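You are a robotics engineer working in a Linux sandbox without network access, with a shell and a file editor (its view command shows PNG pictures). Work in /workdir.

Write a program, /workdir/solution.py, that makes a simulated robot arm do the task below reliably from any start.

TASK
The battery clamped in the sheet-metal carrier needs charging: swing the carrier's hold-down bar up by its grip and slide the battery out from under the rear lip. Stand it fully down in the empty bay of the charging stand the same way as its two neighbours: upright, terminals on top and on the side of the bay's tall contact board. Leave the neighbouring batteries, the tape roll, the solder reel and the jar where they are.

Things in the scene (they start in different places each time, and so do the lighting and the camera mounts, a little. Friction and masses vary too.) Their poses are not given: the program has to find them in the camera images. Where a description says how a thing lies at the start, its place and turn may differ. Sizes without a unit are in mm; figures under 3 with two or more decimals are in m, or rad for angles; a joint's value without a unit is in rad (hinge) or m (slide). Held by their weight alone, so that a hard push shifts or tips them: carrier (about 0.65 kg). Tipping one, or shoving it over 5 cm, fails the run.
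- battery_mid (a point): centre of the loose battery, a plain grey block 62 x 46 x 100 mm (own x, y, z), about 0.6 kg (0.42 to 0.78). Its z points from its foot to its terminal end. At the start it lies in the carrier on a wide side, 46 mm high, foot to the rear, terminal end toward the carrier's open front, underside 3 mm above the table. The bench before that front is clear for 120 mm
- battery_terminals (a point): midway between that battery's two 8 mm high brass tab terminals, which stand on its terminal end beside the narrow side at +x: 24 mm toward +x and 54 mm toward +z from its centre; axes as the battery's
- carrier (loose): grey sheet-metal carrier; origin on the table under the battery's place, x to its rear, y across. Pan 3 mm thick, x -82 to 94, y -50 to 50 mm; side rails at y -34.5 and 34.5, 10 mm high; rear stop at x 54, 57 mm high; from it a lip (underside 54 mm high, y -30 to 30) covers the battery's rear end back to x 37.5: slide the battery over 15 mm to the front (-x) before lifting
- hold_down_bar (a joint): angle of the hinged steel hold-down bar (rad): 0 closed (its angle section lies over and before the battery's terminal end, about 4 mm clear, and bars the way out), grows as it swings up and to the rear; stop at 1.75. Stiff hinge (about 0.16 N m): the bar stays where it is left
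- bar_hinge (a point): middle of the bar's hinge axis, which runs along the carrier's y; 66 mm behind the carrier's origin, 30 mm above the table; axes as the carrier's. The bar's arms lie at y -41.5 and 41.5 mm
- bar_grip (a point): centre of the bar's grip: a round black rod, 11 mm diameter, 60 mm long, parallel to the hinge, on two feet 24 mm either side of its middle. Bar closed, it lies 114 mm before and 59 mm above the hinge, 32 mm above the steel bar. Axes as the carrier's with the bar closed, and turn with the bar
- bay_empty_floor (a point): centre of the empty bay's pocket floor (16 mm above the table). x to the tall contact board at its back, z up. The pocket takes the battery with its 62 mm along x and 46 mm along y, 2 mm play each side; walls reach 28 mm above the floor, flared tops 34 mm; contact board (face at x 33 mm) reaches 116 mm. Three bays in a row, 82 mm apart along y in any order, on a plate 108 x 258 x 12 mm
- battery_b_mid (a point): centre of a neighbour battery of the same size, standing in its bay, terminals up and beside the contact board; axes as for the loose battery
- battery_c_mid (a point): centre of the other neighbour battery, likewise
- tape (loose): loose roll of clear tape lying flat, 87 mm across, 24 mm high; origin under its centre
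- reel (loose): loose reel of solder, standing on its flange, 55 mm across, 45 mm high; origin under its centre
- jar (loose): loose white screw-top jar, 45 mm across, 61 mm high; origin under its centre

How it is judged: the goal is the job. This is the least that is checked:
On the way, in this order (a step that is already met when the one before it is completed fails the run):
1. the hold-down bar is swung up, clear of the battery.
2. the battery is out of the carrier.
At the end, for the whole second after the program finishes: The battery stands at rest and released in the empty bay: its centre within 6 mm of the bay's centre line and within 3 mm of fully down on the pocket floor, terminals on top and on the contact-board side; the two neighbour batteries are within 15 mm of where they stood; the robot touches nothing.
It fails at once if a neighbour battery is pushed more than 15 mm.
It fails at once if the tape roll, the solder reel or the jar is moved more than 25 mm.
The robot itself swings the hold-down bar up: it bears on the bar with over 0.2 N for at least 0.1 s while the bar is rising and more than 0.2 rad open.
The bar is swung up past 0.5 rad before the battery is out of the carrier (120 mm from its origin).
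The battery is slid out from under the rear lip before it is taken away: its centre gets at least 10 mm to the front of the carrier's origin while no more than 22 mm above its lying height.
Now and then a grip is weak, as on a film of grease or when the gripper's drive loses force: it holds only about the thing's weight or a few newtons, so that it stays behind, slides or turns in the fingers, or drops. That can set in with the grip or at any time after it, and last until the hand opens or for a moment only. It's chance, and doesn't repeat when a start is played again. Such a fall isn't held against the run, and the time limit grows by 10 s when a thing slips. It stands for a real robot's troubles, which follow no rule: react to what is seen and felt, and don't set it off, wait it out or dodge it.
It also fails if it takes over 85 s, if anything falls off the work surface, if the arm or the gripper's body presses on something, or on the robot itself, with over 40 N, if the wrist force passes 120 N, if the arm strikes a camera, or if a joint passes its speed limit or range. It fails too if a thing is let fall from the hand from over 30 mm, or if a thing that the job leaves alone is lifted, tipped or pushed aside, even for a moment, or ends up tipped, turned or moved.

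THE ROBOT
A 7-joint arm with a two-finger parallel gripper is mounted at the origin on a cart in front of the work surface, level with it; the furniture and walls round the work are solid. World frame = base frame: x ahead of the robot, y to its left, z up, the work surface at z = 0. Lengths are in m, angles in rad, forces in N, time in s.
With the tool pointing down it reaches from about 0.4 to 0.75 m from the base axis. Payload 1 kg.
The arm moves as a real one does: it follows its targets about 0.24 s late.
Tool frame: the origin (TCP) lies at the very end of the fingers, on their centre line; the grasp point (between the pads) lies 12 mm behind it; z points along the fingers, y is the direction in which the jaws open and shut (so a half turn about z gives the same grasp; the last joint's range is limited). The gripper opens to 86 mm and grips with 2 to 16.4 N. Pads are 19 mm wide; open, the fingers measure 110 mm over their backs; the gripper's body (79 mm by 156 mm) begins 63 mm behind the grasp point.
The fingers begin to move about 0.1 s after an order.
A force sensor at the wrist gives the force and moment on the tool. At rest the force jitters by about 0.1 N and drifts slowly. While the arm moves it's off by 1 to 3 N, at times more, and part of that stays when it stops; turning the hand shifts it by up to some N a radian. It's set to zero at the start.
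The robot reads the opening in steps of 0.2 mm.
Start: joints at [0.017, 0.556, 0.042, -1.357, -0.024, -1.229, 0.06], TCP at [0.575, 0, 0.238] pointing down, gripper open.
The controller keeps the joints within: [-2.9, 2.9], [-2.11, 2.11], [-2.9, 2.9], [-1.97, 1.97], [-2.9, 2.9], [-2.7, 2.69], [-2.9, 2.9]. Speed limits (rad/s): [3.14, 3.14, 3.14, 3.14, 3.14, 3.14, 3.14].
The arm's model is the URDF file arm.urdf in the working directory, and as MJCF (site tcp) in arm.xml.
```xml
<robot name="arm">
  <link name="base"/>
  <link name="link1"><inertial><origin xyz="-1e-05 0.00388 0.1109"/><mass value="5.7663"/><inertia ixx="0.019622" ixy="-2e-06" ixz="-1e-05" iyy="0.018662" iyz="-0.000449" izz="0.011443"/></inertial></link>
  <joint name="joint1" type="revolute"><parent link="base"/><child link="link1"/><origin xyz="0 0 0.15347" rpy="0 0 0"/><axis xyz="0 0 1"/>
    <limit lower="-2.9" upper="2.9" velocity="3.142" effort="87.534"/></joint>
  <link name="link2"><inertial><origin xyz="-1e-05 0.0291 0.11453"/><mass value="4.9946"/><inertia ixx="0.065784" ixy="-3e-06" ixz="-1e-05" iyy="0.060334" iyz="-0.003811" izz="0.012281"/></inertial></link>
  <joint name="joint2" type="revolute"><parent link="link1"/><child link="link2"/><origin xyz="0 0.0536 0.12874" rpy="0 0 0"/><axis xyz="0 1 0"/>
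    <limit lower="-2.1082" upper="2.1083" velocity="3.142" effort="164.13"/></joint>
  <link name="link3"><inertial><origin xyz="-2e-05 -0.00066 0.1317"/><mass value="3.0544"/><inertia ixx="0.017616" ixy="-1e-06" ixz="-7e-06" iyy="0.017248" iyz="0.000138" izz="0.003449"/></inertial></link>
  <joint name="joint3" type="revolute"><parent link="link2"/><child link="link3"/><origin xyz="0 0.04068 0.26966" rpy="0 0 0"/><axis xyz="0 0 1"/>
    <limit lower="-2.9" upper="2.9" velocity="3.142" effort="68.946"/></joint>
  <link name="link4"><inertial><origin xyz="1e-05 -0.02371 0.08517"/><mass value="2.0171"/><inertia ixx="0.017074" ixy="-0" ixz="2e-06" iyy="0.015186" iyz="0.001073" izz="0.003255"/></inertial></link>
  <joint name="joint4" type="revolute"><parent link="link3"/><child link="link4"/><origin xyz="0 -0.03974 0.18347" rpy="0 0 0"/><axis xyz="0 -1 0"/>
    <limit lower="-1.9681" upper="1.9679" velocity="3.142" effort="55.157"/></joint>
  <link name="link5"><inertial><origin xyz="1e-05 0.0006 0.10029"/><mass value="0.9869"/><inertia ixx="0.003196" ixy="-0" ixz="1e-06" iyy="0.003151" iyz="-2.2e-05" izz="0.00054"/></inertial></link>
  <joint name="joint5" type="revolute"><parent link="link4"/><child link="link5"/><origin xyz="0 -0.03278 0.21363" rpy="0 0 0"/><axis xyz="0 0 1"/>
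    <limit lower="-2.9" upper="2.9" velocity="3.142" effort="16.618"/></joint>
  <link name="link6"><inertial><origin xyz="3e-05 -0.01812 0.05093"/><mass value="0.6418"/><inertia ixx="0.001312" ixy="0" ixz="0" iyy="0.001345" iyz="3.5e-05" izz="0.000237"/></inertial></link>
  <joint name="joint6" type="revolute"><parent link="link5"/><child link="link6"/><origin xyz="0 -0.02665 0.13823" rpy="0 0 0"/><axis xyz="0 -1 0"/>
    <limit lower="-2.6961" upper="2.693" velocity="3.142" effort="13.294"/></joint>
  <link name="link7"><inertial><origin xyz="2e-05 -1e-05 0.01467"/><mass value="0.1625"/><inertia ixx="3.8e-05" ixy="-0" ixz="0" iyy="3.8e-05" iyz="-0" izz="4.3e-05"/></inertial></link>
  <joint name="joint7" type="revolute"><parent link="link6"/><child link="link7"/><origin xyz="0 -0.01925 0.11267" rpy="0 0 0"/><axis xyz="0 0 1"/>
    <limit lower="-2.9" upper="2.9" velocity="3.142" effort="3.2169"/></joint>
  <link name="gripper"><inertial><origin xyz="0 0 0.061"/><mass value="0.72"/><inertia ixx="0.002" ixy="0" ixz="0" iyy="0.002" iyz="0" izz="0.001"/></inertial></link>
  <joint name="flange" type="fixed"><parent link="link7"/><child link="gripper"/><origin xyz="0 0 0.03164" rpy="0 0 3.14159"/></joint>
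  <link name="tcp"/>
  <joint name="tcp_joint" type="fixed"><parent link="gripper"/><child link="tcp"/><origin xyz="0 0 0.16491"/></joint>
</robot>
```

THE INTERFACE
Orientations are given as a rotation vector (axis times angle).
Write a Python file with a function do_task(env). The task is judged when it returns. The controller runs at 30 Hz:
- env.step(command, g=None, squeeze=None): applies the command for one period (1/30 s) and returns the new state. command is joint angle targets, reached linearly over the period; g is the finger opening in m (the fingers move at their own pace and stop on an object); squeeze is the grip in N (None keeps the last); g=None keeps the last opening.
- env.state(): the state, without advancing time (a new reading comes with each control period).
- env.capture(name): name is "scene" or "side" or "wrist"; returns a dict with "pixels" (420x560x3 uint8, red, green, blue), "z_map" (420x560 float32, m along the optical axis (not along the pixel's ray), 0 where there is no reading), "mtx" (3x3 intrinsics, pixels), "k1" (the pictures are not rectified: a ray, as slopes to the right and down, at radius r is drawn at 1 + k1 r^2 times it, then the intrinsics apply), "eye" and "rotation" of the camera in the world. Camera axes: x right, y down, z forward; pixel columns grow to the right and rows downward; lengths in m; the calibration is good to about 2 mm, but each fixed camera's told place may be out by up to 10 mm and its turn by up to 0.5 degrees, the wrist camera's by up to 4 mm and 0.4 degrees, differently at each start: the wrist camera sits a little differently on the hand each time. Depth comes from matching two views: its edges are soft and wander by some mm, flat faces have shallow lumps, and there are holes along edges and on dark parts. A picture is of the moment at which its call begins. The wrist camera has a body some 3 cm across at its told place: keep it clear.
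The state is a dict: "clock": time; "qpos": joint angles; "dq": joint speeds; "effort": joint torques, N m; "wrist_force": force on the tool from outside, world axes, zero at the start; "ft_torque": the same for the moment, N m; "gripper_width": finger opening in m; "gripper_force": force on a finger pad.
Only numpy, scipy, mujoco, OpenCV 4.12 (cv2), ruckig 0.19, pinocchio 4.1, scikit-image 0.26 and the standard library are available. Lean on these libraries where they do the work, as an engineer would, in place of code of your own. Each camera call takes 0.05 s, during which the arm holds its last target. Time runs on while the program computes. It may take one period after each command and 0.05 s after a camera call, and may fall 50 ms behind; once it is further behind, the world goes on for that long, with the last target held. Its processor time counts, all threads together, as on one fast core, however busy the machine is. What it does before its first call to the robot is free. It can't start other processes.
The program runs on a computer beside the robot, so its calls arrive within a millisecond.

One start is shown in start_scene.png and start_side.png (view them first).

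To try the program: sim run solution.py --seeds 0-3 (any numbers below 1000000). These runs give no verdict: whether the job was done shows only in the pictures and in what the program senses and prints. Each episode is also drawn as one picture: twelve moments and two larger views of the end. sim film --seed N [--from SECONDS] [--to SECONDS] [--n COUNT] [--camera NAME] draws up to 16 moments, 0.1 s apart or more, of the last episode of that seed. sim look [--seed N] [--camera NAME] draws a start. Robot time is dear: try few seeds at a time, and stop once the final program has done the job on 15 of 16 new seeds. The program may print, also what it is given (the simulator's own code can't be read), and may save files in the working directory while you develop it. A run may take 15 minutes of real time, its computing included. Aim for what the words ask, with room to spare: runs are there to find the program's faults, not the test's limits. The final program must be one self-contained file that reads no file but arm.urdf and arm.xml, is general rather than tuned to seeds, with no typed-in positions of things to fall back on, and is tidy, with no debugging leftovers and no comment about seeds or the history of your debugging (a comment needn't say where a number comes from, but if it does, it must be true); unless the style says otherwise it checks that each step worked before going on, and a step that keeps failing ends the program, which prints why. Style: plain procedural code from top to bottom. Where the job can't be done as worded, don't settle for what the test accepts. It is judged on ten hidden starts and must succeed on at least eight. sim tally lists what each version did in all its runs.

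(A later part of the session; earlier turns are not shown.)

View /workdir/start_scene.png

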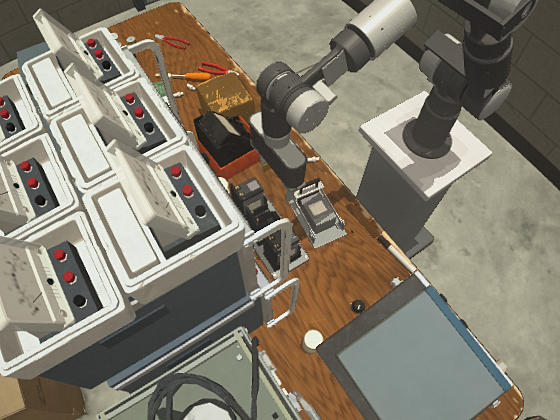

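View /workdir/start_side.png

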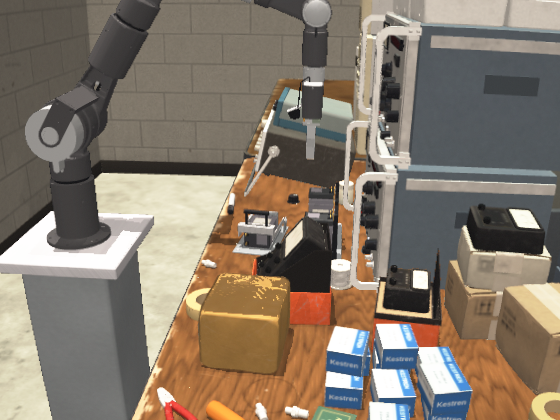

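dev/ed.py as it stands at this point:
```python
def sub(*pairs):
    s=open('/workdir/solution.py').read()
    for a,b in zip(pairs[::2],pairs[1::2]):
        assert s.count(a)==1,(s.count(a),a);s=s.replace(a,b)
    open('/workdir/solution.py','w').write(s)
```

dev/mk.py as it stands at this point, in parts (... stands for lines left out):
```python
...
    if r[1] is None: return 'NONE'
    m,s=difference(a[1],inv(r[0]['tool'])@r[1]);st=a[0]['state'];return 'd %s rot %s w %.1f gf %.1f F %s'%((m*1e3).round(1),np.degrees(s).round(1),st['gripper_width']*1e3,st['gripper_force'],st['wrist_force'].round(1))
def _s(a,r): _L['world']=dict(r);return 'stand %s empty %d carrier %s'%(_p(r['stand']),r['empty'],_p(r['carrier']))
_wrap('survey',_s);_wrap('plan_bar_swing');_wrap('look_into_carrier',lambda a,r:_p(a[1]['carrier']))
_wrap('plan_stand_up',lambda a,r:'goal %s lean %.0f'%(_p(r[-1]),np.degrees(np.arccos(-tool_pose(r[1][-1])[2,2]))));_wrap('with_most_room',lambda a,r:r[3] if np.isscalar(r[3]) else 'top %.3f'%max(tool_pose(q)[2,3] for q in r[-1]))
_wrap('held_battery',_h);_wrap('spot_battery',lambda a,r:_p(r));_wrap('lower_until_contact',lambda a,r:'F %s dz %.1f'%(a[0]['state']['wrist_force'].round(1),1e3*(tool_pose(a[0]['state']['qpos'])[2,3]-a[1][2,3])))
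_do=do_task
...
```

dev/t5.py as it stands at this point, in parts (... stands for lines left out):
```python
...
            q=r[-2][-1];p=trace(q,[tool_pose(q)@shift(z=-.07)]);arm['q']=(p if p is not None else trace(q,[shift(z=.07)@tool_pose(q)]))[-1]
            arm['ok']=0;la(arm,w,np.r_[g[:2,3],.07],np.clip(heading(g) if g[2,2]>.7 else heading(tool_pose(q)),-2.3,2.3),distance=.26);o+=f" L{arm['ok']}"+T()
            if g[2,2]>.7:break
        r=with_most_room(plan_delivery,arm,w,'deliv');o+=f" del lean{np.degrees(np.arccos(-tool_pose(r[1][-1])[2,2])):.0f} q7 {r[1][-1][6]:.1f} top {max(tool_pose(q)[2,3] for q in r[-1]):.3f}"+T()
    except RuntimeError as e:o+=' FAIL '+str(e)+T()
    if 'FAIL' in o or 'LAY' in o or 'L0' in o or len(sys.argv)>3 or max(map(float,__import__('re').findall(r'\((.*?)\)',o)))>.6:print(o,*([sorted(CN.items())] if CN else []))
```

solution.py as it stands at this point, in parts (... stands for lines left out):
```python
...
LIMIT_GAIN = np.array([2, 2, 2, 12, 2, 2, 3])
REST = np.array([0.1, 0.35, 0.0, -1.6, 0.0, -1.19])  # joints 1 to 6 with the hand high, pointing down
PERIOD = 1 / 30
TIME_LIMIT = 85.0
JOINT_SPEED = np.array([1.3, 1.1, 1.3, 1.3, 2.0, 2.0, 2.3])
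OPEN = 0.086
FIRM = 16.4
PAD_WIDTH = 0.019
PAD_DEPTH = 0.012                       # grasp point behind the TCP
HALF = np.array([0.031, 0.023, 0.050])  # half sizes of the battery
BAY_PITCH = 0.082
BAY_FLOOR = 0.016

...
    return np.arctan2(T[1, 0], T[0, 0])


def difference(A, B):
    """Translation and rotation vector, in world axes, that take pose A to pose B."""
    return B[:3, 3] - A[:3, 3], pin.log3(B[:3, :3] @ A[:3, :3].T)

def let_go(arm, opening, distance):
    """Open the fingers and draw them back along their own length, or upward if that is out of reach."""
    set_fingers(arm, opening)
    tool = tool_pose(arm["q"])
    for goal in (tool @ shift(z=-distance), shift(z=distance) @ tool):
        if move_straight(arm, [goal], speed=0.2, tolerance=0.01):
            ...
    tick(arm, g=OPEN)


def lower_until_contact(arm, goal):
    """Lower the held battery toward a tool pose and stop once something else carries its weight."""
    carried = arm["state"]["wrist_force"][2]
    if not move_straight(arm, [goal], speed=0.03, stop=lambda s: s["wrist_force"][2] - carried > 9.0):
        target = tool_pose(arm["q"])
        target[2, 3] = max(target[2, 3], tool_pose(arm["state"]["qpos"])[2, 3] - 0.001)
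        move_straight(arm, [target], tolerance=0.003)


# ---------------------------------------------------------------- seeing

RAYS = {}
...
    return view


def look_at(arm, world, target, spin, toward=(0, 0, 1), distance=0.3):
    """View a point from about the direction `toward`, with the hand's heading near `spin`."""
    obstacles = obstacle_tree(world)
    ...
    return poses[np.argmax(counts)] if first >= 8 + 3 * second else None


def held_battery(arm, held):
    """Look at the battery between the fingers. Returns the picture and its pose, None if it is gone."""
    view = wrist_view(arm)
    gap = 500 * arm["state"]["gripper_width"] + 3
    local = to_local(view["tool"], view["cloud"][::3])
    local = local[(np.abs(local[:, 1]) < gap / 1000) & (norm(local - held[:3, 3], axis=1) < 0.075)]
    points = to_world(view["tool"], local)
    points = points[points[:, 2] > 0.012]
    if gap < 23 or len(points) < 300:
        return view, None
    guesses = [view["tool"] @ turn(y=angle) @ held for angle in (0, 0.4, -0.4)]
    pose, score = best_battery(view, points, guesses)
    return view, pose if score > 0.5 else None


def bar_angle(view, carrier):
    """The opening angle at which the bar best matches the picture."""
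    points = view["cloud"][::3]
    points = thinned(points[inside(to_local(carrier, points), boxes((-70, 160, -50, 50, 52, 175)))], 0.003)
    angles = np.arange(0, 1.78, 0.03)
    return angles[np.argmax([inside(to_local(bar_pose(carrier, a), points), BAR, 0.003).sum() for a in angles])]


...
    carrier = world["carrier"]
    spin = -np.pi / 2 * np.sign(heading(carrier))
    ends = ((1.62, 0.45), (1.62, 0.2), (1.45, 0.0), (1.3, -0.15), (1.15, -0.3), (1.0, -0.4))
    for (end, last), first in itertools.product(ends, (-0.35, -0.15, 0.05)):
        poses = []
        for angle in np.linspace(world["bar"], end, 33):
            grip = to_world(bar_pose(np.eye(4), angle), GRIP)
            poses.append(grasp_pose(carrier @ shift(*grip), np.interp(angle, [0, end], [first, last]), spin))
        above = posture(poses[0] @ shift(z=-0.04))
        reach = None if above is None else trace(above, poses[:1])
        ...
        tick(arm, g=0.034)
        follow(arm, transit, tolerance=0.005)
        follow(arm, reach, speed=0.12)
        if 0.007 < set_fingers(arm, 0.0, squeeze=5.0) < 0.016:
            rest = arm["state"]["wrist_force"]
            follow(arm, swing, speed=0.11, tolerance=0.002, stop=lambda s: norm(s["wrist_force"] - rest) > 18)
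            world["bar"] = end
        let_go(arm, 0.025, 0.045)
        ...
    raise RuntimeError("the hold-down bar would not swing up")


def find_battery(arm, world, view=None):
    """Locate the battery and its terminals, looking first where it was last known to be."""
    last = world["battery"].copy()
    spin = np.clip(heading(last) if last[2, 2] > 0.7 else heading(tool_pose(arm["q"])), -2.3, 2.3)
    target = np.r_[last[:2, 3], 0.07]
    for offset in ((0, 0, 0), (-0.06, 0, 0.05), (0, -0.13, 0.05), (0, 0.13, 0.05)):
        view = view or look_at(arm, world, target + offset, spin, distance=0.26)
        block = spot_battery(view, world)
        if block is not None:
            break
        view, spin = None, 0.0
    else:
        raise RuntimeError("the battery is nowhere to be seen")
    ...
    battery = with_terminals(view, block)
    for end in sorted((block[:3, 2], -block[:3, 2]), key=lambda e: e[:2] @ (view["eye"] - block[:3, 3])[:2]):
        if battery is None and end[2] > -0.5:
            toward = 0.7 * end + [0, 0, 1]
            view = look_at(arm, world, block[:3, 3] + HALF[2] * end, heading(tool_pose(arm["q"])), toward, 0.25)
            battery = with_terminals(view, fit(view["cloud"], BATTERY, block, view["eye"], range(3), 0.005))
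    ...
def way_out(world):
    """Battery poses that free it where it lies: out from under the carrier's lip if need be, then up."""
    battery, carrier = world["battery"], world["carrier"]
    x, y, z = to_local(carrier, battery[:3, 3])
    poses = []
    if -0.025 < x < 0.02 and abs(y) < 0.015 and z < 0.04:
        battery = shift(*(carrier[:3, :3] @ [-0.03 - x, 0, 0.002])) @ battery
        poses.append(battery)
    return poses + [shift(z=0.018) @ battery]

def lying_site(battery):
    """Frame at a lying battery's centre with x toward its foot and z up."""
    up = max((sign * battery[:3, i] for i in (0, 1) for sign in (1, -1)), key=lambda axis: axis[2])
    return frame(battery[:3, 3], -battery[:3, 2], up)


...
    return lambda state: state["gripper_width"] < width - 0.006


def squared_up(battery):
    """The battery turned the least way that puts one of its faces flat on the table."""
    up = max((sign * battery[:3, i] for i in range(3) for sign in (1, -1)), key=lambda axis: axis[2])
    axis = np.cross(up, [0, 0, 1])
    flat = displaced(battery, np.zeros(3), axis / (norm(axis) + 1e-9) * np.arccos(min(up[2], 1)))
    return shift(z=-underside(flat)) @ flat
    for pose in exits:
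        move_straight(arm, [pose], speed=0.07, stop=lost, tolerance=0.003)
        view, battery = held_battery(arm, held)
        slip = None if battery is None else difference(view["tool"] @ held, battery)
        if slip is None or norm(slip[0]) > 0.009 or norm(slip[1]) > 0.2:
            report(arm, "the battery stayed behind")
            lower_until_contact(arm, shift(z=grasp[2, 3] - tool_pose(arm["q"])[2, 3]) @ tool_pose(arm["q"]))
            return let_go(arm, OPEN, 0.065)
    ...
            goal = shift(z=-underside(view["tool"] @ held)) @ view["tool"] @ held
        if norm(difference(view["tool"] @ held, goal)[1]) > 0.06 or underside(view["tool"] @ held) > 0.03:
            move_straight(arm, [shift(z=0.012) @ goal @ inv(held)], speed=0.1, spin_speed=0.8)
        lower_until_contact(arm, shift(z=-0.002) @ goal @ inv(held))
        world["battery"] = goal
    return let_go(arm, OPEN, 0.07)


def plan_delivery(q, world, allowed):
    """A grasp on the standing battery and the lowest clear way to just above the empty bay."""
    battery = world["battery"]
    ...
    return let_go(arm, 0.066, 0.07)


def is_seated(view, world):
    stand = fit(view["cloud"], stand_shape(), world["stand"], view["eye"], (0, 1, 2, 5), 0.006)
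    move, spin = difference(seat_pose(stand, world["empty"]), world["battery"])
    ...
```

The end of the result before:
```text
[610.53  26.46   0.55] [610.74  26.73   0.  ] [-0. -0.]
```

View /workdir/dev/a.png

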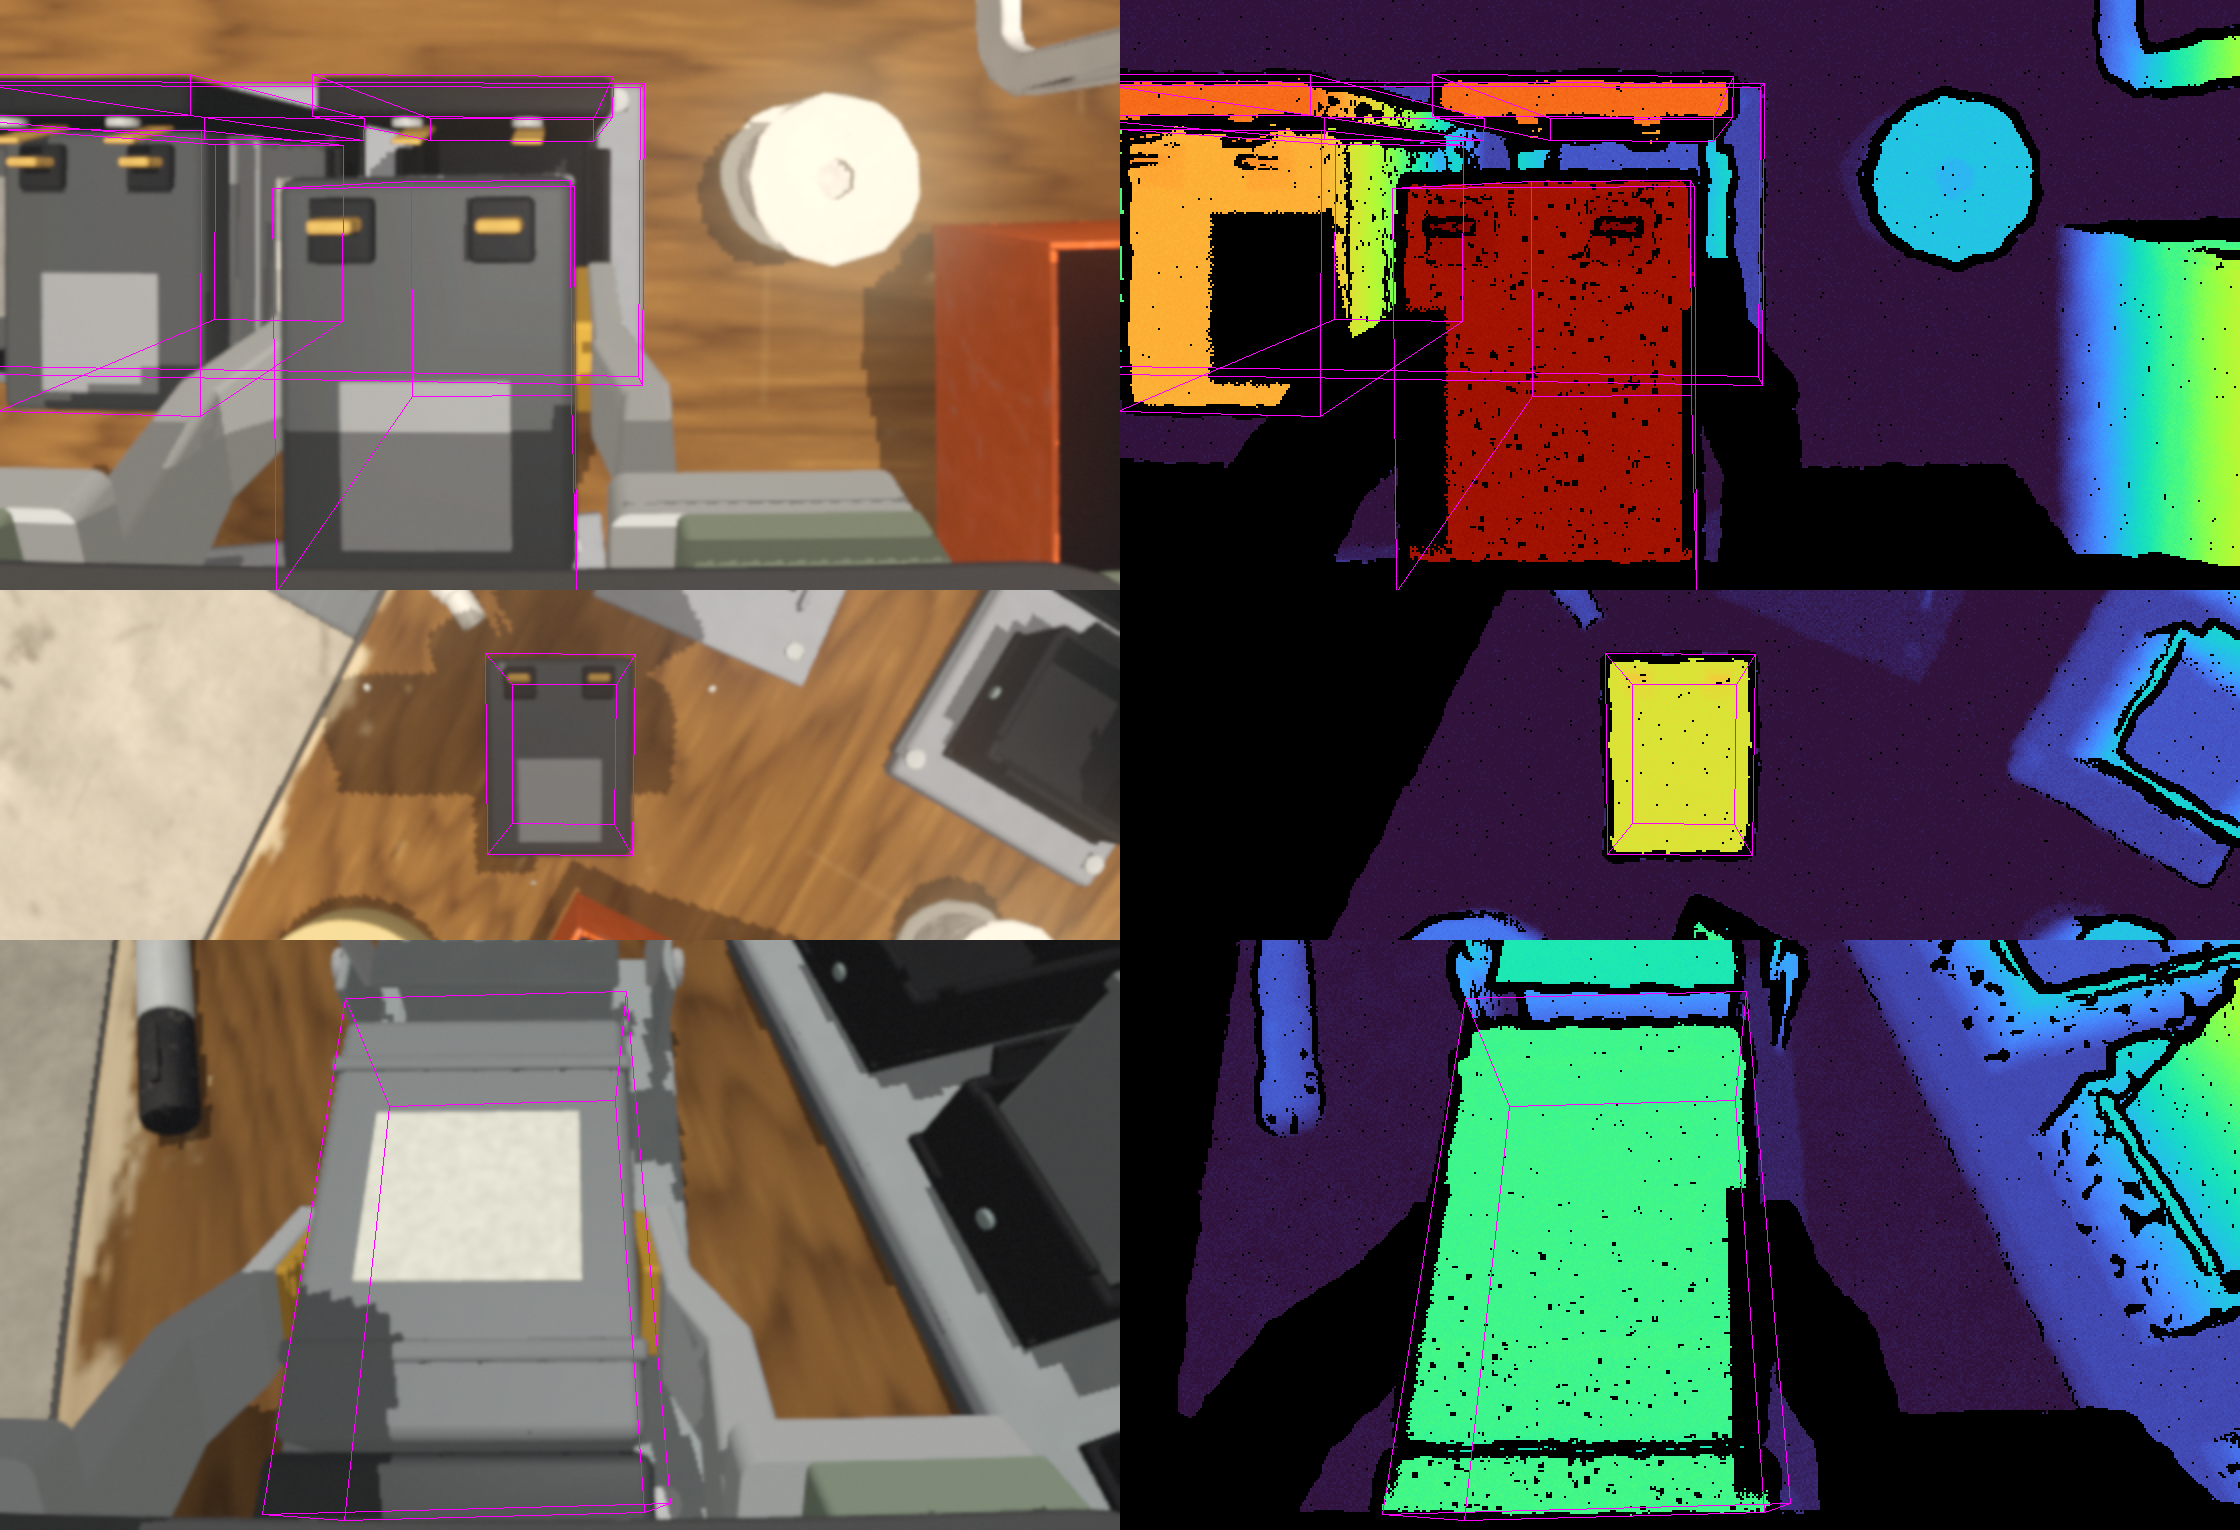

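```bash
cd /workdir/dev; python3 - <<'E'
from ed import sub
s=open('../solution.py').read()
def cut(a,b): return s[s.index(a):s.index(b)]
sub('TIME_LIMIT = 85.0\n','',
cut('def held_battery','def bar_angle'),'''def held_battery(arm, held):
    """Look at the battery between the fingers. Returns the picture and its pose, None if it is gone."""
    view = wrist_view(arm)
    width = arm["state"]["gripper_width"]
    local = to_local(view["tool"], view["cloud"][::3])
    local = local[(np.abs(local[:, 1]) < width / 2 + 0.003) & (norm(local - held[:3, 3], axis=1) < 0.072)]
    points = to_world(view["tool"], local)
    points = points[points[:, 2] > 0.012]
    if width < 0.04 or len(points) < 300:
        return view, None
    pose, score = best_battery(view, points, [view["tool"] @ turn(y=angle) @ held for angle in (0, 0.4, -0.4)])
    if score < 0.5:
        return view, None
    # The hand hides the near edge, so it is the far edge that tells how far along the battery sits.
    outward = nearest_axis(pose, -view["pose"][:3, 1])
    on_it = points[norm(face_offsets(points, BATTERY, pose, view["eye"]), axis=1) < 0.003]
    edge = np.percentile((on_it - pose[:3, 3]) @ outward, 99.5) + 0.001
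    return view, shift(*(edge - np.abs(outward @ pose[:3, :3]) @ HALF) * outward) @ pose


''',
'def difference(A, B):','''def nearest_axis(T, direction, among=(0, 1, 2)):
    """The pose's axis, or reversed axis, that points most nearly in the direction."""
    return max((sign * T[:3, i] for i in among for sign in (1, -1)), key=lambda axis: axis @ direction)


def difference(A, B):''',
'''    up = max((sign * battery[:3, i] for i in (0, 1) for sign in (1, -1)), key=lambda axis: axis[2])
    return frame(battery[:3, 3], -battery[:3, 2], up)''','''    return frame(battery[:3, 3], -battery[:3, 2], nearest_axis(battery, UP, (0, 1)))''',
'''    up = max((sign * battery[:3, i] for i in range(3) for sign in (1, -1)), key=lambda axis: axis[2])
    axis = np.cross(up, [0, 0, 1])''','''    up = nearest_axis(battery, UP)
    axis = np.cross(up, UP)''',
'OPEN = 0.086','UP = np.array([0.0, 0.0, 1.0])\nOPEN = 0.086',
'toward=(0, 0, 1), distance','toward=UP, distance','0.7 * end + [0, 0, 1]','0.7 * end + UP',
cut('def lower_until_contact','# ---------------------------------------------------------------- seeing'),'''def lower_until_contact(arm, goal):
    """Lower the held battery toward a tool pose and stop once something else bears its weight."""
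    carried = arm["state"]["wrist_force"][2]
    if not move_straight(arm, [goal], speed=0.035, stop=lambda s: s["wrist_force"][2] - carried > 7.0):
        target = tool_pose(arm["q"])
        target[2, 3] = max(target[2, 3], tool_pose(arm["state"]["qpos"])[2, 3])
        move_straight(arm, [target], tolerance=0.003)


''',
'shift(z=-0.002) @ goal','shift(z=-0.001) @ goal',
'(-0.35, -0.15, 0.05)','(-0.5, -0.3, -0.1, 0.05)',
'squeeze=5.0','squeeze=2.5','swing, speed=0.11, tolerance=0.002','swing, speed=0.08, tolerance=0.004',
'''    set_fingers(arm, opening)
    tool''','''    set_fingers(arm, opening, squeeze=None)
    tool''',
'''    target = np.r_[last[:2, 3], 0.07]
''','''    target, toward = np.r_[last[:2, 3], 0.07], np.r_[0.5 * last[:2, 2], 1]
    if view is None and under_lip(world):
        view = look_into_carrier(arm, world)
''','target + offset, spin, distance=0.26)','target + offset, spin, toward, 0.26)','view, spin = None, 0.0','view, spin, toward = None, 0.0, UP',
'def find_battery','''def under_lip(world):
    """Whether the battery lies so deep in the carrier that it has to be slid out before it is lifted."""
    x, y, z = to_local(world["carrier"], world["battery"][:3, 3])
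    return -0.025 < x < 0.02 and abs(y) < 0.015 and z < 0.04


def find_battery''',
'''    x, y, z = to_local(carrier, battery[:3, 3])
    poses = []
    if -0.025 < x < 0.02 and abs(y) < 0.015 and z < 0.04:
        battery = shift(*(carrier[:3, :3] @ [-0.03 - x, 0, 0.002])) @ battery''','''    poses = []
    if under_lip(world):
        slide = -0.03 - to_local(carrier, battery[:3, 3])[0]
        battery = shift(*(carrier[:3, :3] @ [slide, 0, 0.002])) @ battery''',
cut('def plan_delivery','def is_seated'),'''def ways_to_bay(battery, seat):
    """Ways of the battery to just above the bay, lowest first, each as poses for rising and for crossing.

    Where there is room it is turned while still low over the bench, where a fall does no harm.
    """
    hover = seat @ shift(-0.008, 0, 0.046)
    twist = (heading(battery) - heading(seat) + np.pi) % (2 * np.pi) - np.pi
    x, y, z = to_local(seat, battery[:3, 3])
    for rise, turn_low, (front, bend), angle in itertools.product(
            (0.046, 0.061, 0.126, 0.17), (True, False), ((-0.008, 0), (-0.045, 0), (-0.075, 0), (-0.075, 1)),
            (twist, twist - 2 * np.pi * np.sign(twist))):
        if turn_low:
            rising = [shift(x, y, z + LIFT) @ turn(z=angle * share) for share in (0.7, 0.35, 0)] + [shift(x, y, rise)]
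        else:
            rising = [shift(x, y, rise) @ turn(z=angle)]
        crossing = [shift(front + (x - front) * share * (1 - bend), y * share, rise)
                    @ turn(z=0 if turn_low else angle * share ** 1.3) for share in (0.75, 0.5, 0)]
        yield [seat @ pose for pose in rising], [seat @ pose for pose in crossing] + [hover @ shift(z=rise - 0.046), hover]


def plan_delivery(q, world, allowed):
    """A grasp on the standing battery and a clear way for it to just above the empty bay."""
    battery = world["battery"]
    obstacles, others = obstacle_tree(world), obstacle_tree(world, with_battery=False)
    seat = seat_pose(world["stand"], world["empty"])
    for grasp in top_grasps(battery):
        hold = inv(battery) @ grasp
        fits_bay = hand_intrusion(seat @ hold, others, 0.066) <= allowed and posture(seat @ hold) is not None
        reach = plan_reach(grasp, others, allowed) if fits_bay else None
        lift = None if reach is None else trace(reach[-1], [shift(z=LIFT) @ grasp])
        transit = None if lift is None else route(q, reach[0], obstacles, allowed)
        if transit is None:
            continue
        for rising, crossing in ways_to_bay(battery, seat):
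            poses = [pose @ hold for pose in rising + crossing]
            if all(hand_intrusion(pose, others, 0.05) <= allowed for pose in poses):
                path = trace(lift[-1], poses)
                if path is not None and is_clear(path[5:], others, 0.05, inv(hold), allowed):
                    return transit, reach, rising, crossing
    return None


def cross_to_bay(arm, crossing, held, lost):
    """Carry the battery through the poses. If it bumps into something, see how it hangs and go on.

    Returns the last picture and the battery's pose in the tool frame.
    """
    for _ in range(3):
        rest = arm["state"]["wrist_force"]
        spin = norm(difference(tool_pose(arm["q"]) @ held, crossing[-1])[1])
        path = trace(arm["q"], [pose @ inv(held) for pose in crossing])
        arrived = path is not None and follow(
            arm, path, speed=0.16, spin_speed=1.6,
            stop=lambda s: lost(s) or norm((s["wrist_force"] - rest)[:2]) > 7 + 3 * spin)
        if not arrived:
            settle(arm, 0.003)
        view, battery = held_battery(arm, held)
        if path is not None:
            crossing = [tool_pose(q) @ held for q in path[max(0, norm(path - arm["state"]["qpos"], axis=1).argmin() - 2):]]
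        if battery is not None:
            held = inv(view["tool"]) @ battery
        if arrived or lost(arm["state"]):
            return view, held
    raise RuntimeError("the battery keeps bumping into something on its way to the bay")


def put_in_bay(arm, world):
    """Take the standing battery from above, carry it over the empty bay and lower it in."""
    transit, reach, rising, crossing = with_most_room(plan_delivery, arm, world, "there is no clear way to the bay")
    start = world["battery"]
    held = inv(tool_pose(reach[-1])) @ start
    lost = take_battery(arm, transit, reach)
    if lost is None:
        report(arm, "the fingers missed the battery")
        return let_go(arm, 0.078, 0.065)

    for poses in ([shift(z=LIFT) @ start], rising):
        move_straight(arm, [pose @ inv(held) for pose in poses], speed=0.12, spin_speed=1.8, stop=lost, tolerance=0.004)
        view, battery = held_battery(arm, held)
        if has_slipped(view["tool"] @ held, battery):
            report(arm, "the battery slipped as it was lifted")
            if not lost(arm["state"]):
                hanging = view["tool"] @ held if battery is None else battery
                lower_until_contact(arm, shift(z=min(0, start[2, 3] - hanging[2, 3])) @ view["tool"])
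            return let_go(arm, 0.078, 0.065)

    view, held = cross_to_bay(arm, crossing, held, lost)
    for _ in range(3):
        world["battery"] = view["tool"] @ held
        if lost(arm["state"]):
            report(arm, "the battery slipped out on its way to the bay")
            break
        # The stand and the battery come from one picture, so errors of camera and arm cancel.
        points = view["cloud"][::3]
        points = points[~inside(to_local(world["battery"], points), BATTERY, 0.009)]
        stand = fit(points, stand_shape(world["empty"]), world["stand"], view["eye"], (0, 1, 2, 5), 0.006)
        seat = seat_pose(stand, world["empty"])
        move_straight(arm, [seat @ shift(-0.0015, 0, 0.04) @ inv(held)], speed=0.06, spin_speed=0.6)
        lower_until_contact(arm, seat @ shift(-0.0005, 0, -0.0015) @ inv(held))
        world["battery"] = seat
        view, battery = held_battery(arm, held)
        if battery is not None:
            held = inv(view["tool"]) @ battery
        proud = (view["tool"] @ held)[2, 3] - seat[2, 3]
        if proud < 0.008:
            break
        report(arm, f"the battery caught {proud * 1000:.0f} mm above the floor")
        view, held = cross_to_bay(arm, [shift(z=0.046 - proud) @ view["tool"] @ held, crossing[-1]], held, lost)
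    else:
        raise RuntimeError("the battery keeps catching on the bay")
    return let_go(arm, 0.066, 0.07)


''',
'BAY_PITCH = 0.082','LIFT = 0.015                            # first lift of the battery\nBAY_PITCH = 0.082',
'def squared_up','''def has_slipped(expected, seen):
    if seen is None:
        return True
    move, spin = difference(expected, seen)
    return norm(move) > 0.008 or norm(spin) > 0.2


def squared_up''',
'''        slip = None if battery is None else difference(view["tool"] @ held, battery)
        if slip is None or norm(slip[0]) > 0.009 or norm(slip[1]) > 0.2:
''','''        if has_slipped(view["tool"] @ held, battery):
''')
s=open('t5.py').read().replace("max(tool_pose(q)[2,3] for q in r[-1])","max(q[2,3] for q in r[-1])").replace(":.3f}\"+T()",":.3f} n{len(r[2])}\"+T()");open('t5.py','w').write(s)
s=open('mk.py').read().replace("'top %.3f'%max(tool_pose(q)[2,3] for q in r[-1])","'top %.3f n%d'%(max(q[2,3] for q in r[-1]),len(r[2]))").replace("_wrap('plan_bar_swing');","");open('mk.py','w').write(s)
E
OMP_NUM_THREADS=1 python3 t5.py 3 40 all | cut -c1-250; cd ..; python3 dev/mk.py; sim run dev/dbg.py --seeds 9,19,25,16
```

```text
3498
0.428 -0.004 106 bay [ 0.61 -0.  ] L1 bar1.62(0.02) L1(0.01) lean45 q3 0.1 q7 -2.6 UP [ 0.48 -0.15] h179(0.13) L1(0.01) del lean15 q7 2.8 top 0.112 n4(0.06)
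0.431 0.113 65 bay [0.6  0.07] L1 bar1.62(0.04) L1(0.01) lean21 q3 -0.8 q7 0.9 UP [ 0.41 -0.06] h-171(0.14) L1(0.01) del lean15 q7 2.8 top 0.112 n1(0.05)
0.425 0.169 76 bay [0.6  0.05] L1 bar1.3(0.10) L1(0.01) lean45 q3 -0.8 q7 -2.8 UP [0.42 0.  ] h63(0.07) L1(0.01) del lean15 q7 -2.2 top 0.112 n1(0.04)
0.444 0.122 60 bay [0.61 0.04] L1 bar1.62(0.04) L1(0.01) lean21 q3 -0.7 q7 1.0 UP [ 0.41 -0.05] h-159(0.16) L1(0.07) del lean15 q7 2.7 top 0.112 n1(0.05)
0.462 -0.011 96 bay [0.6  0.11] L1 bar1.62(0.02) L1(0.01) lean53 q3 0.1 q7 -2.6 UP [ 0.52 -0.15] h-157(0.56) L1(0.01) del lean0 q7 2.5 top 0.192 n4(0.22)
0.434 0.135 97 bay [0.61 0.2 ] L1 bar1.62(0.02) L1(0.01) lean45 q3 0.0 q7 -2.6 UP [ 0.44 -0.03] h-155(0.11) L1(0.02) del lean15 q7 2.8 top 0.112 n1(0.06)
0.453 0.009 110 bay [ 0.6  -0.01] L1 bar1.62(0.02) L1(0.01) lean45 q3 0.1 q7 -2.6 UP [ 0.53 -0.14] h-177(0.11) L1(0.01) del lean7 q7 2.8 top 0.112 n4(0.03)
0.433 -0.018 103 bay [0.61 0.08] L1 bar1.62(0.02) L1(0.01) lean45 q3 0.1 q7 -2.6 UP [ 0.5  -0.15] h176(0.25) L1(0.01) del lean7 q7 2.8 top 0.112 n4(0.06)
0.433 0.140 68 bay [0.61 0.09] L1 bar1.45(0.07) L1(0.01) lean28 q3 -0.8 q7 -2.4 UP [ 0.47 -0.06] h-150(0.32) L1(0.02) del lean15 q7 2.7 top 0.112 n1(0.05)
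0.456 0.126 61 bay [0.61 0.08] L1 bar1.62(0.05) L1(0.01) lean28 q3 -0.7 q7 -2.3 UP [ 0.41 -0.04] h-157(0.13) L1(0.03) del lean15 q7 2.7 top 0.112 n1(0.05)
0.434 0.142 66 bay [0.6  0.06] L1 bar1.45(0.07) L1(0.01) lean21 q3 -0.7 q7 0.9 UP [ 0.47 -0.06] h-153(0.28) L1(0.17) del lean15 q7 2.7 top 0.112 n1(0.05)
0.453 -0.010 91 bay [0.61 0.07] L1 bar1.62(0.02) L1(0.01) lean45 q3 0.1 q7 -2.5 UP [ 0.45 -0.16] h164(0.36) L1(0.01) del lean15 q7 2.8 top 0.192 n1(0.21)
0.440 0.079 98 bay [0.61 0.15] L1 bar1.62(0.02) L1(0.01) lean45 q3 0.1 q7 -2.6 UP [ 0.46 -0.08] h-172(0.11) L1(0.02) del lean15 q7 2.8 top 0.112 n1(0.07)
0.426 0.064 70 bay [ 0.61 -0.04] L1 bar1.62(0.02) L1(0.01) lean45 q3 -0.8 q7 0.3 UP [ 0.45 -0.11] h126(0.10) L1(0.01) del lean15 q7 -2.6 top 0.112 n4(0.02)
0.462 0.072 103 bay [0.62 0.04] L1 bar1.62(0.02) L1(0.01) lean45 q3 0.1 q7 -2.5 UP [ 0.5  -0.09] h-150(0.08) L1(0.02) del lean15 q7 2.6 top 0.112 n4(0.02)
0.458 -0.000 87 bay [0.6  0.11] L1 bar1.62(0.02) L1(0.01) lean45 q3 0.1 q7 -2.5 UP [ 0.44 -0.15] h160(0.34) L1(0.01) del lean15 q7 2.8 top 0.192 n1(0.20)
0.438 0.085 93 bay [ 0.6  -0.03] L1 bar1.62(0.05) L1(0.01) lean45 q3 -0.0 q7 -2.6 UP [ 0.44 -0.08] h-160(0.11) L1(0.02) del lean15 q7 2.8 top 0.112 n1(0.05)
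0.429 -0.020 89 bay [0.61 0.18] L1 bar1.62(0.02) L1(0.01) lean45 q3 0.1 q7 -2.6 UP [ 0.43 -0.17] h127(0.42) L1(0.01) del lean15 q7 -2.7 top 0.112 n4(0.06)
0.433 0.159 73 bay [ 0.6  -0.05] L1 bar1.45(0.07) L1(0.01) lean45 q3 -0.8 q7 -2.8 UP [ 0.41 -0.  ] h60(0.07) L1(0.01) del lean15 q7 -2.3 top 0.112 n1(0.04)
0.446 0.160 66 bay [0.61 0.01] L1 bar1.45(0.07) L1(0.01) lean28 q3 -0.7 q7 -2.3 UP [ 0.41 -0.  ] h-153(0.16) L1(0.03) del lean15 q7 2.7 top 0.112 n1(0.04)
0.456 0.160 90 bay [ 0.59 -0.09] L1 bar1.3(0.11) L1(0.01) lean45 q3 -0.0 q7 -2.6 UP [ 0.46 -0.  ] h-145(0.13) L1(0.02) del lean15 q7 2.7 top 0.112 n1(0.05)
0.459 -0.004 98 bay [0.6  0.03] L1 bar1.62(0.02) L1(0.01) lean53 q3 0.1 q7 -2.6 UP [ 0.49 -0.15] h-155(0.31) L1(0.01) del lean15 q7 2.6 top 0.112 n4(0.05)
0.440 0.120 88 bay [ 0.61 -0.01] L1 bar1.45(0.07) L1(0.01) lean45 q3 -0.2 q7 -2.7 UP [ 0.44 -0.04] h161(0.08) L1(0.01) del lean15 q7 -2.8 top 0.112 n4(0.02)
0.443 0.145 92 bay [ 0.61 -0.1 ] L1 bar1.45(0.07) L1(0.01) lean45 q3 -0.1 q7 -2.7 UP [ 0.44 -0.02] h148(0.09) L1(0.01) del lean15 q7 -2.7 top 0.112 n4(0.02)
0.452 0.072 98 bay [0.61 0.18] L1 bar1.62(0.02) L1(0.01) lean45 q3 0.1 q7 -2.5 UP [ 0.48 -0.09] h-155(0.11) L1(0.02) del lean15 q7 2.7 top 0.112 n1(0.06)
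0.447 0.097 77 bay [0.61 0.08] L1 bar1.62(0.05) L1(0.01) lean45 q3 -0.5 q7 -2.8 UP [ 0.42 -0.06] h64(0.08) L1(0.01) del lean15 q7 -2.3 top 0.112 n1(0.05)
0.426 0.066 109 bay [0.61 0.09] L1 bar1.62(0.02) L1(0.01) lean45 q3 0.1 q7 -2.6 UP [ 0.48 -0.09] h-161(0.10) L1(0.01) del lean15 q7 2.8 top 0.112 n1(0.06)
0.439 0.109 63 bay [0.61 0.13] L1 bar1.62(0.05) L1(0.01) lean21 q3 -0.8 q7 0.9 UP [ 0.44 -0.07] h-156(0.17) L1(0.19) del lean15 q7 2.7 top 0.112 n1(0.05)
0.430 0.150 82 bay [ 0.6  -0.04] L1 bar1.45(0.07) L1(0.01) lean45 q3 -0.6 q7 -2.8 UP [ 0.42 -0.01] h69(0.07) L1(0.01) del lean15 q7 -2.3 top 0.112 n1(0.04)
0.431 0.054 98 bay [ 0.61 -0.02] L1 bar1.62(0.02) L1(0.01) lean45 q3 0.1 q7 -2.6 UP [ 0.45 -0.11] h-172(0.10) L1(0.02) del lean15 q7 2.8 top 0.112 n1(0.06)
0.442 0.072 75 bay [0.61 0.02] L1 bar1.62(0.02) L1(0.01) lean45 q3 -0.5 q7 -2.8 UP [ 0.45 -0.1 ] h148(0.08) L1(0.01) del lean15 q7 -2.8 top 0.112 n4(0.04)
0.432 0.085 112 bay [ 0.61 -0.08] L1 bar1.62(0.02) L1(0.01) lean45 q3 0.1 q7 -2.6 UP [ 0.48 -0.07] h-158(0.12) L1(0.02) del lean15 q7 2.7 top 0.112 n1(0.05)
0.433 0.037 101 bay [0.61 0.14] L1 bar1.62(0.02) L1(0.01) lean45 q3 0.1 q7 -2.6 UP [ 0.46 -0.12] h-169(0.10) L1(0.01) del lean15 q7 2.8 top 0.112 n1(0.06)
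0.452 0.023 97 bay [0.61 0.1 ] L1 bar1.62(0.02) L1(0.01) lean45 q3 0.1 q7 -2.6 UP [ 0.47 -0.14] h-173(0.13) L1(0.01) del lean15 q7 2.8 top 0.112 n1(0.07)
0.442 0.157 69 bay [ 0.6  -0.02] L1 bar1.45(0.07) L1(0.01) lean36 q3 -0.8 q7 -2.6 UP [ 0.41 -0.01] h-166(0.14) L1(0.01) del lean15 q7 2.8 top 0.112 n1(0.04)
seed 9: ran (44.47 s, 0.85 s of it while the program computed)
  peaks (forces smoothed over 0.04 s; joint_speed as a share of its limit): {'wrist_N': 11.17, 'joint_speed': 0.73}
  printed:
       [  0.0-  2.8 cpu 0.53] survey stand [604.8  53.6   0. ] h5 zz1.000 empty 1 carrier [473.1  12.    0. ] h91 zz1.000
      2.8 s  found the carrier and the empty bay
       [  2.8-  2.8 cpu 0.02] with_most_room 1.62
       [  9.6- 12.1 cpu 0.10] look_into_carrier [467.8  17.    0. ] h90 zz1.000
     12.1 s  the bar stands at 1.59 rad
       [ 12.1- 12.1 cpu 0.03] spot_battery [466.5  17.   24.9] h-179 zz-0.001
       [ 12.1- 12.3 cpu 0.22] plan_stand_up goal [ 452.5 -142.5   50. ] h164 zz1.000 lean 45
       [ 15.9- 16.0 cpu 0.04] held_battery d [-2.4 -0.  -0.5] rot [-0.1 -0.3  0. ] w 61.9 gf 16.4 F [-1.5  2.2 -0.8]
       [ 16.9- 16.9 cpu 0.04] held_battery d [-5.   0.1  1. ] rot [ 0.4 -0.4 -0.5] w 61.9 gf 16.4 F [-1.2  1.4 -4.8]
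       [ 19.4- 19.4 cpu 0.03] held_battery d [-4.2 -0.   0.7] rot [-0.3 -0.4 -0.3] w 61.9 gf 16.4 F [-1.1  1.7 -7.7]
       [ 19.4- 21.1 cpu 0.01] lower_until_contact F [-0.7  5.4  9.2] dz 4.0
       [ 24.5- 24.5 cpu 0.04] spot_battery [ 452.4 -148.4   50.1] h-16 zz1.000
     24.6 s  the battery is at [ 0.452 -0.148  0.05 ]
       [ 24.6- 24.8 cpu 0.18] with_most_room top 0.192 n4
       [ 30.5- 30.6 cpu 0.04] held_battery d [ 1.  -2.2  0.5] rot [ 0.   0.2 -0.2] w 45.9 gf 16.4 F [-4.1  1.2 -6. ]
       [ 34.2- 34.2 cpu 0.03] held_battery d [-0.3  0.   0.4] rot [-0.3 -0.4  0.6] w 45.9 gf 16.4 F [ 0.1 -0.  -5.9]
       [ 37.6- 37.6 cpu 0.03] held_battery d [-0.2 -1.4  0.2] rot [-0.5 -0.3 -1.2] w 45.9 gf 16.4 F [-0.1  0.  -6.6]
       [ 38.5- 40.7 cpu 0.03] lower_until_contact F [-2.6  0.2  4.2] dz 1.8
       [ 40.7- 40.8 cpu 0.03] held_battery d [-0.4  0.  -0. ] rot [ 0.1 -0.4  0.6] w 45.9 gf 16.4 F [-2.6  0.2  4.2]
       [ 43.0- 43.1 cpu 0.06] spot_battery [597.  133.5  66. ] h4 zz1.000
     43.1 s  the battery is at [0.597 0.133 0.066]
     43.1 s  done: the battery stands in the bay
    log 843122
seed 19: ran (16.57 s, 0.38 s of it while the program computed)
  peaks (forces smoothed over 0.04 s; joint_speed as a share of its limit): {'wrist_N': 6.19, 'joint_speed': 0.73}
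  printed:
       [  0.0-  2.9 cpu 0.53] survey stand [596.7  36.5   0. ] h4 zz1.000 empty 1 carrier [430. 142.   0.] h102 zz1.000
      2.9 s  found the carrier and the empty bay
       [  2.9-  2.9 cpu 0.02] with_most_room 1.62
       [ 10.4- 12.9 cpu 0.10] look_into_carrier [425.3 144.2   0. ] h102 zz1.000
     12.9 s  the bar stands at 1.56 rad
       [ 12.9- 12.9 cpu 0.05] spot_battery [612.8 344.3  70.7] h-3 zz-0.128
     15.3 s  stopped: the battery's terminals cannot be seen
    log 852657
seed 25: ran (40.48 s, 0.53 s of it while the program computed)
  peaks (forces smoothed over 0.04 s; joint_speed as a share of its limit): {'wrist_N': 9.86, 'joint_speed': 0.73}
  printed:
       [  0.0-  3.0 cpu 0.52] survey stand [610.4  18.2   0. ] h4 zz1.000 empty 0 carrier [458.5  -6.9   0. ] h79 zz1.000
      3.0 s  found the carrier and the empty bay
       [  3.0-  3.0 cpu 0.02] with_most_room 1.62
       [ 10.0- 12.4 cpu 0.08] look_into_carrier [452.8  -0.9   0. ] h77 zz1.000
     12.4 s  the bar stands at 1.56 rad
       [ 12.4- 12.4 cpu 0.03] spot_battery [ 4.501e+02 -4.000e-01  2.590e+01] h166 zz0.000
       [ 12.4- 12.6 cpu 0.11] plan_stand_up goal [ 437.5 -152.5   50. ] h149 zz1.000 lean 45
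       [ 16.3- 16.4 cpu 0.03] held_battery d [-1.3  0.  -1.4] rot [ 0.  -0.1  0. ] w 61.9 gf 16.4 F [0.  1.5 0.7]
       [ 17.2- 17.3 cpu 0.03] held_battery d [-1.4 -1.6 -1.4] rot [ 0.  -0.2 -0. ] w 61.9 gf 16.4 F [ 0.4  0.6 -6.1]
       [ 19.7- 19.7 cpu 0.04] held_battery d [-2.1 -0.  -0.4] rot [-0.2 -0.4 -0.2] w 61.9 gf 16.4 F [ 0.3 -0.1 -5.5]
       [ 19.7- 21.4 cpu 0.02] lower_until_contact F [1.6 3.3 9.3] dz 3.1
       [ 24.7- 24.7 cpu 0.04] spot_battery [ 438.  -155.5   50.2] h149 zz1.000
     24.8 s  the battery is at [ 0.438 -0.155  0.05 ]
       [ 24.8- 24.8 cpu 0.04] with_most_room top 0.112 n4
       [ 28.4- 28.5 cpu 0.04] held_battery d [0.8 0.  0.1] rot [ 0.5 -0.1 -0.1] w 45.9 gf 16.4 F [ 0.8 -0.3 -5.8]
       [ 31.0- 31.0 cpu 0.03] held_battery d [ 0.9 -0.   0.7] rot [0.1 0.1 0.3] w 45.9 gf 16.4 F [ 0.  -0.5 -5.8]
       [ 33.4- 33.5 cpu 0.03] held_battery d [0.5 1.7 0. ] rot [ 0.7 -0.1 -1.1] w 45.9 gf 16.4 F [ 0.1 -0.1 -6.1]
       [ 34.4- 36.7 cpu 0.03] lower_until_contact F [-3.  -0.4  5.2] dz 1.7
       [ 36.7- 36.7 cpu 0.03] held_battery d [ 0.2 -0.4  0.1] rot [-0.5 -0.5  0.9] w 45.9 gf 16.4 F [-3.  -0.4  5.2]
       [ 39.1- 39.1 cpu 0.03] spot_battery [610.9  19.8  66.4] h-176 zz1.000
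     39.1 s  the battery is at [0.611 0.02  0.066]
     39.2 s  done: the battery stands in the bay
    log 839404
seed 16: ran (40.31 s, 0.56 s of it while the program computed)
  peaks (forces smoothed over 0.04 s; joint_speed as a share of its limit): {'wrist_N': 7.09, 'joint_speed': 0.73}
  printed:
       [  0.0-  2.8 cpu 0.53] survey stand [606.9  32.9   0. ] h2 zz1.000 empty 0 carrier [448.3  46.1   0. ] h109 zz1.000
      2.8 s  found the carrier and the empty bay
       [  2.8-  2.8 cpu 0.02] with_most_room 1.62
       [  9.7- 12.1 cpu 0.09] look_into_carrier [448.7  42.2   0. ] h111 zz1.000
     12.1 s  the bar stands at 1.59 rad
       [ 12.1- 12.1 cpu 0.03] spot_battery [448.4  42.5  25.9] h19 zz0.002
       [ 12.1- 12.2 cpu 0.11] plan_stand_up goal [ 477.5 -122.5   50. ] h-161 zz1.000 lean 45
       [ 15.8- 15.8 cpu 0.03] held_battery d [-1.5  0.  -1.6] rot [ 0.4 -0.2  0.4] w 61.9 gf 16.4 F [ 2.1  4.6 -5.3]
       [ 16.7- 16.7 cpu 0.03] held_battery d [-1.5  0.  -1.6] rot [ 0.1 -0.3  0.1] w 61.9 gf 16.4 F [ 2.4  4.2 -5.6]
       [ 19.3- 19.4 cpu 0.03] held_battery d [ 0.8  0.  -0.2] rot [-0.2 -0.   0.3] w 61.9 gf 16.4 F [ 2.8  3.1 -5.8]
       [ 19.4- 21.1 cpu 0.02] lower_until_contact F [1.6 4.7 5.3] dz 2.7
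       [ 25.7- 25.7 cpu 0.04] spot_battery [ 479.5 -122.1   50.2] h-160 zz1.000
     25.8 s  the battery is at [ 0.48  -0.122  0.05 ]
       [ 25.8- 25.8 cpu 0.06] with_most_room top 0.112 n1
       [ 29.3- 29.3 cpu 0.04] held_battery d [ 1.  -0.   0.9] rot [ 0.4  0.4 -0.1] w 45.9 gf 16.4 F [-1.7  5.7 -5.3]
       [ 30.3- 30.3 cpu 0.03] held_battery d [ 0.6 -0.7  0.7] rot [0.6 0.2 0.8] w 45.9 gf 16.4 F [-1.1  4.3 -6.5]
       [ 33.4- 33.4 cpu 0.03] held_battery d [-1.1  0.8  0.1] rot [ 0.1 -0.3  0.1] w 45.9 gf 16.4 F [ 0.6 -0.2 -6.2]
       [ 34.2- 36.5 cpu 0.02] lower_until_contact F [-2.1 -0.2  4.3] dz 1.6
       [ 36.5- 36.6 cpu 0.03] held_battery d [-0.4  0.  -0. ] rot [ 0.1 -0.5 -0.1] w 45.9 gf 16.4 F [-2.1 -0.2  4.3]
       [ 39.0- 39.0 cpu 0.03] spot_battery [607.5  33.1  66.1] h2 zz1.000
     39.0 s  the battery is at [0.608 0.033 0.066]
     39.0 s  done: the battery stands in the bay
    log 846794
seed 9 drawn, picture: /workdir/pics/film_15_9.png
seed 16 drawn, picture: /workdir/pics/film_15_16.png
seed 19 drawn, picture: /workdir/pics/film_15_19.png
seed 25 drawn, picture: /workdir/pics/film_15_25.png
4 run
```

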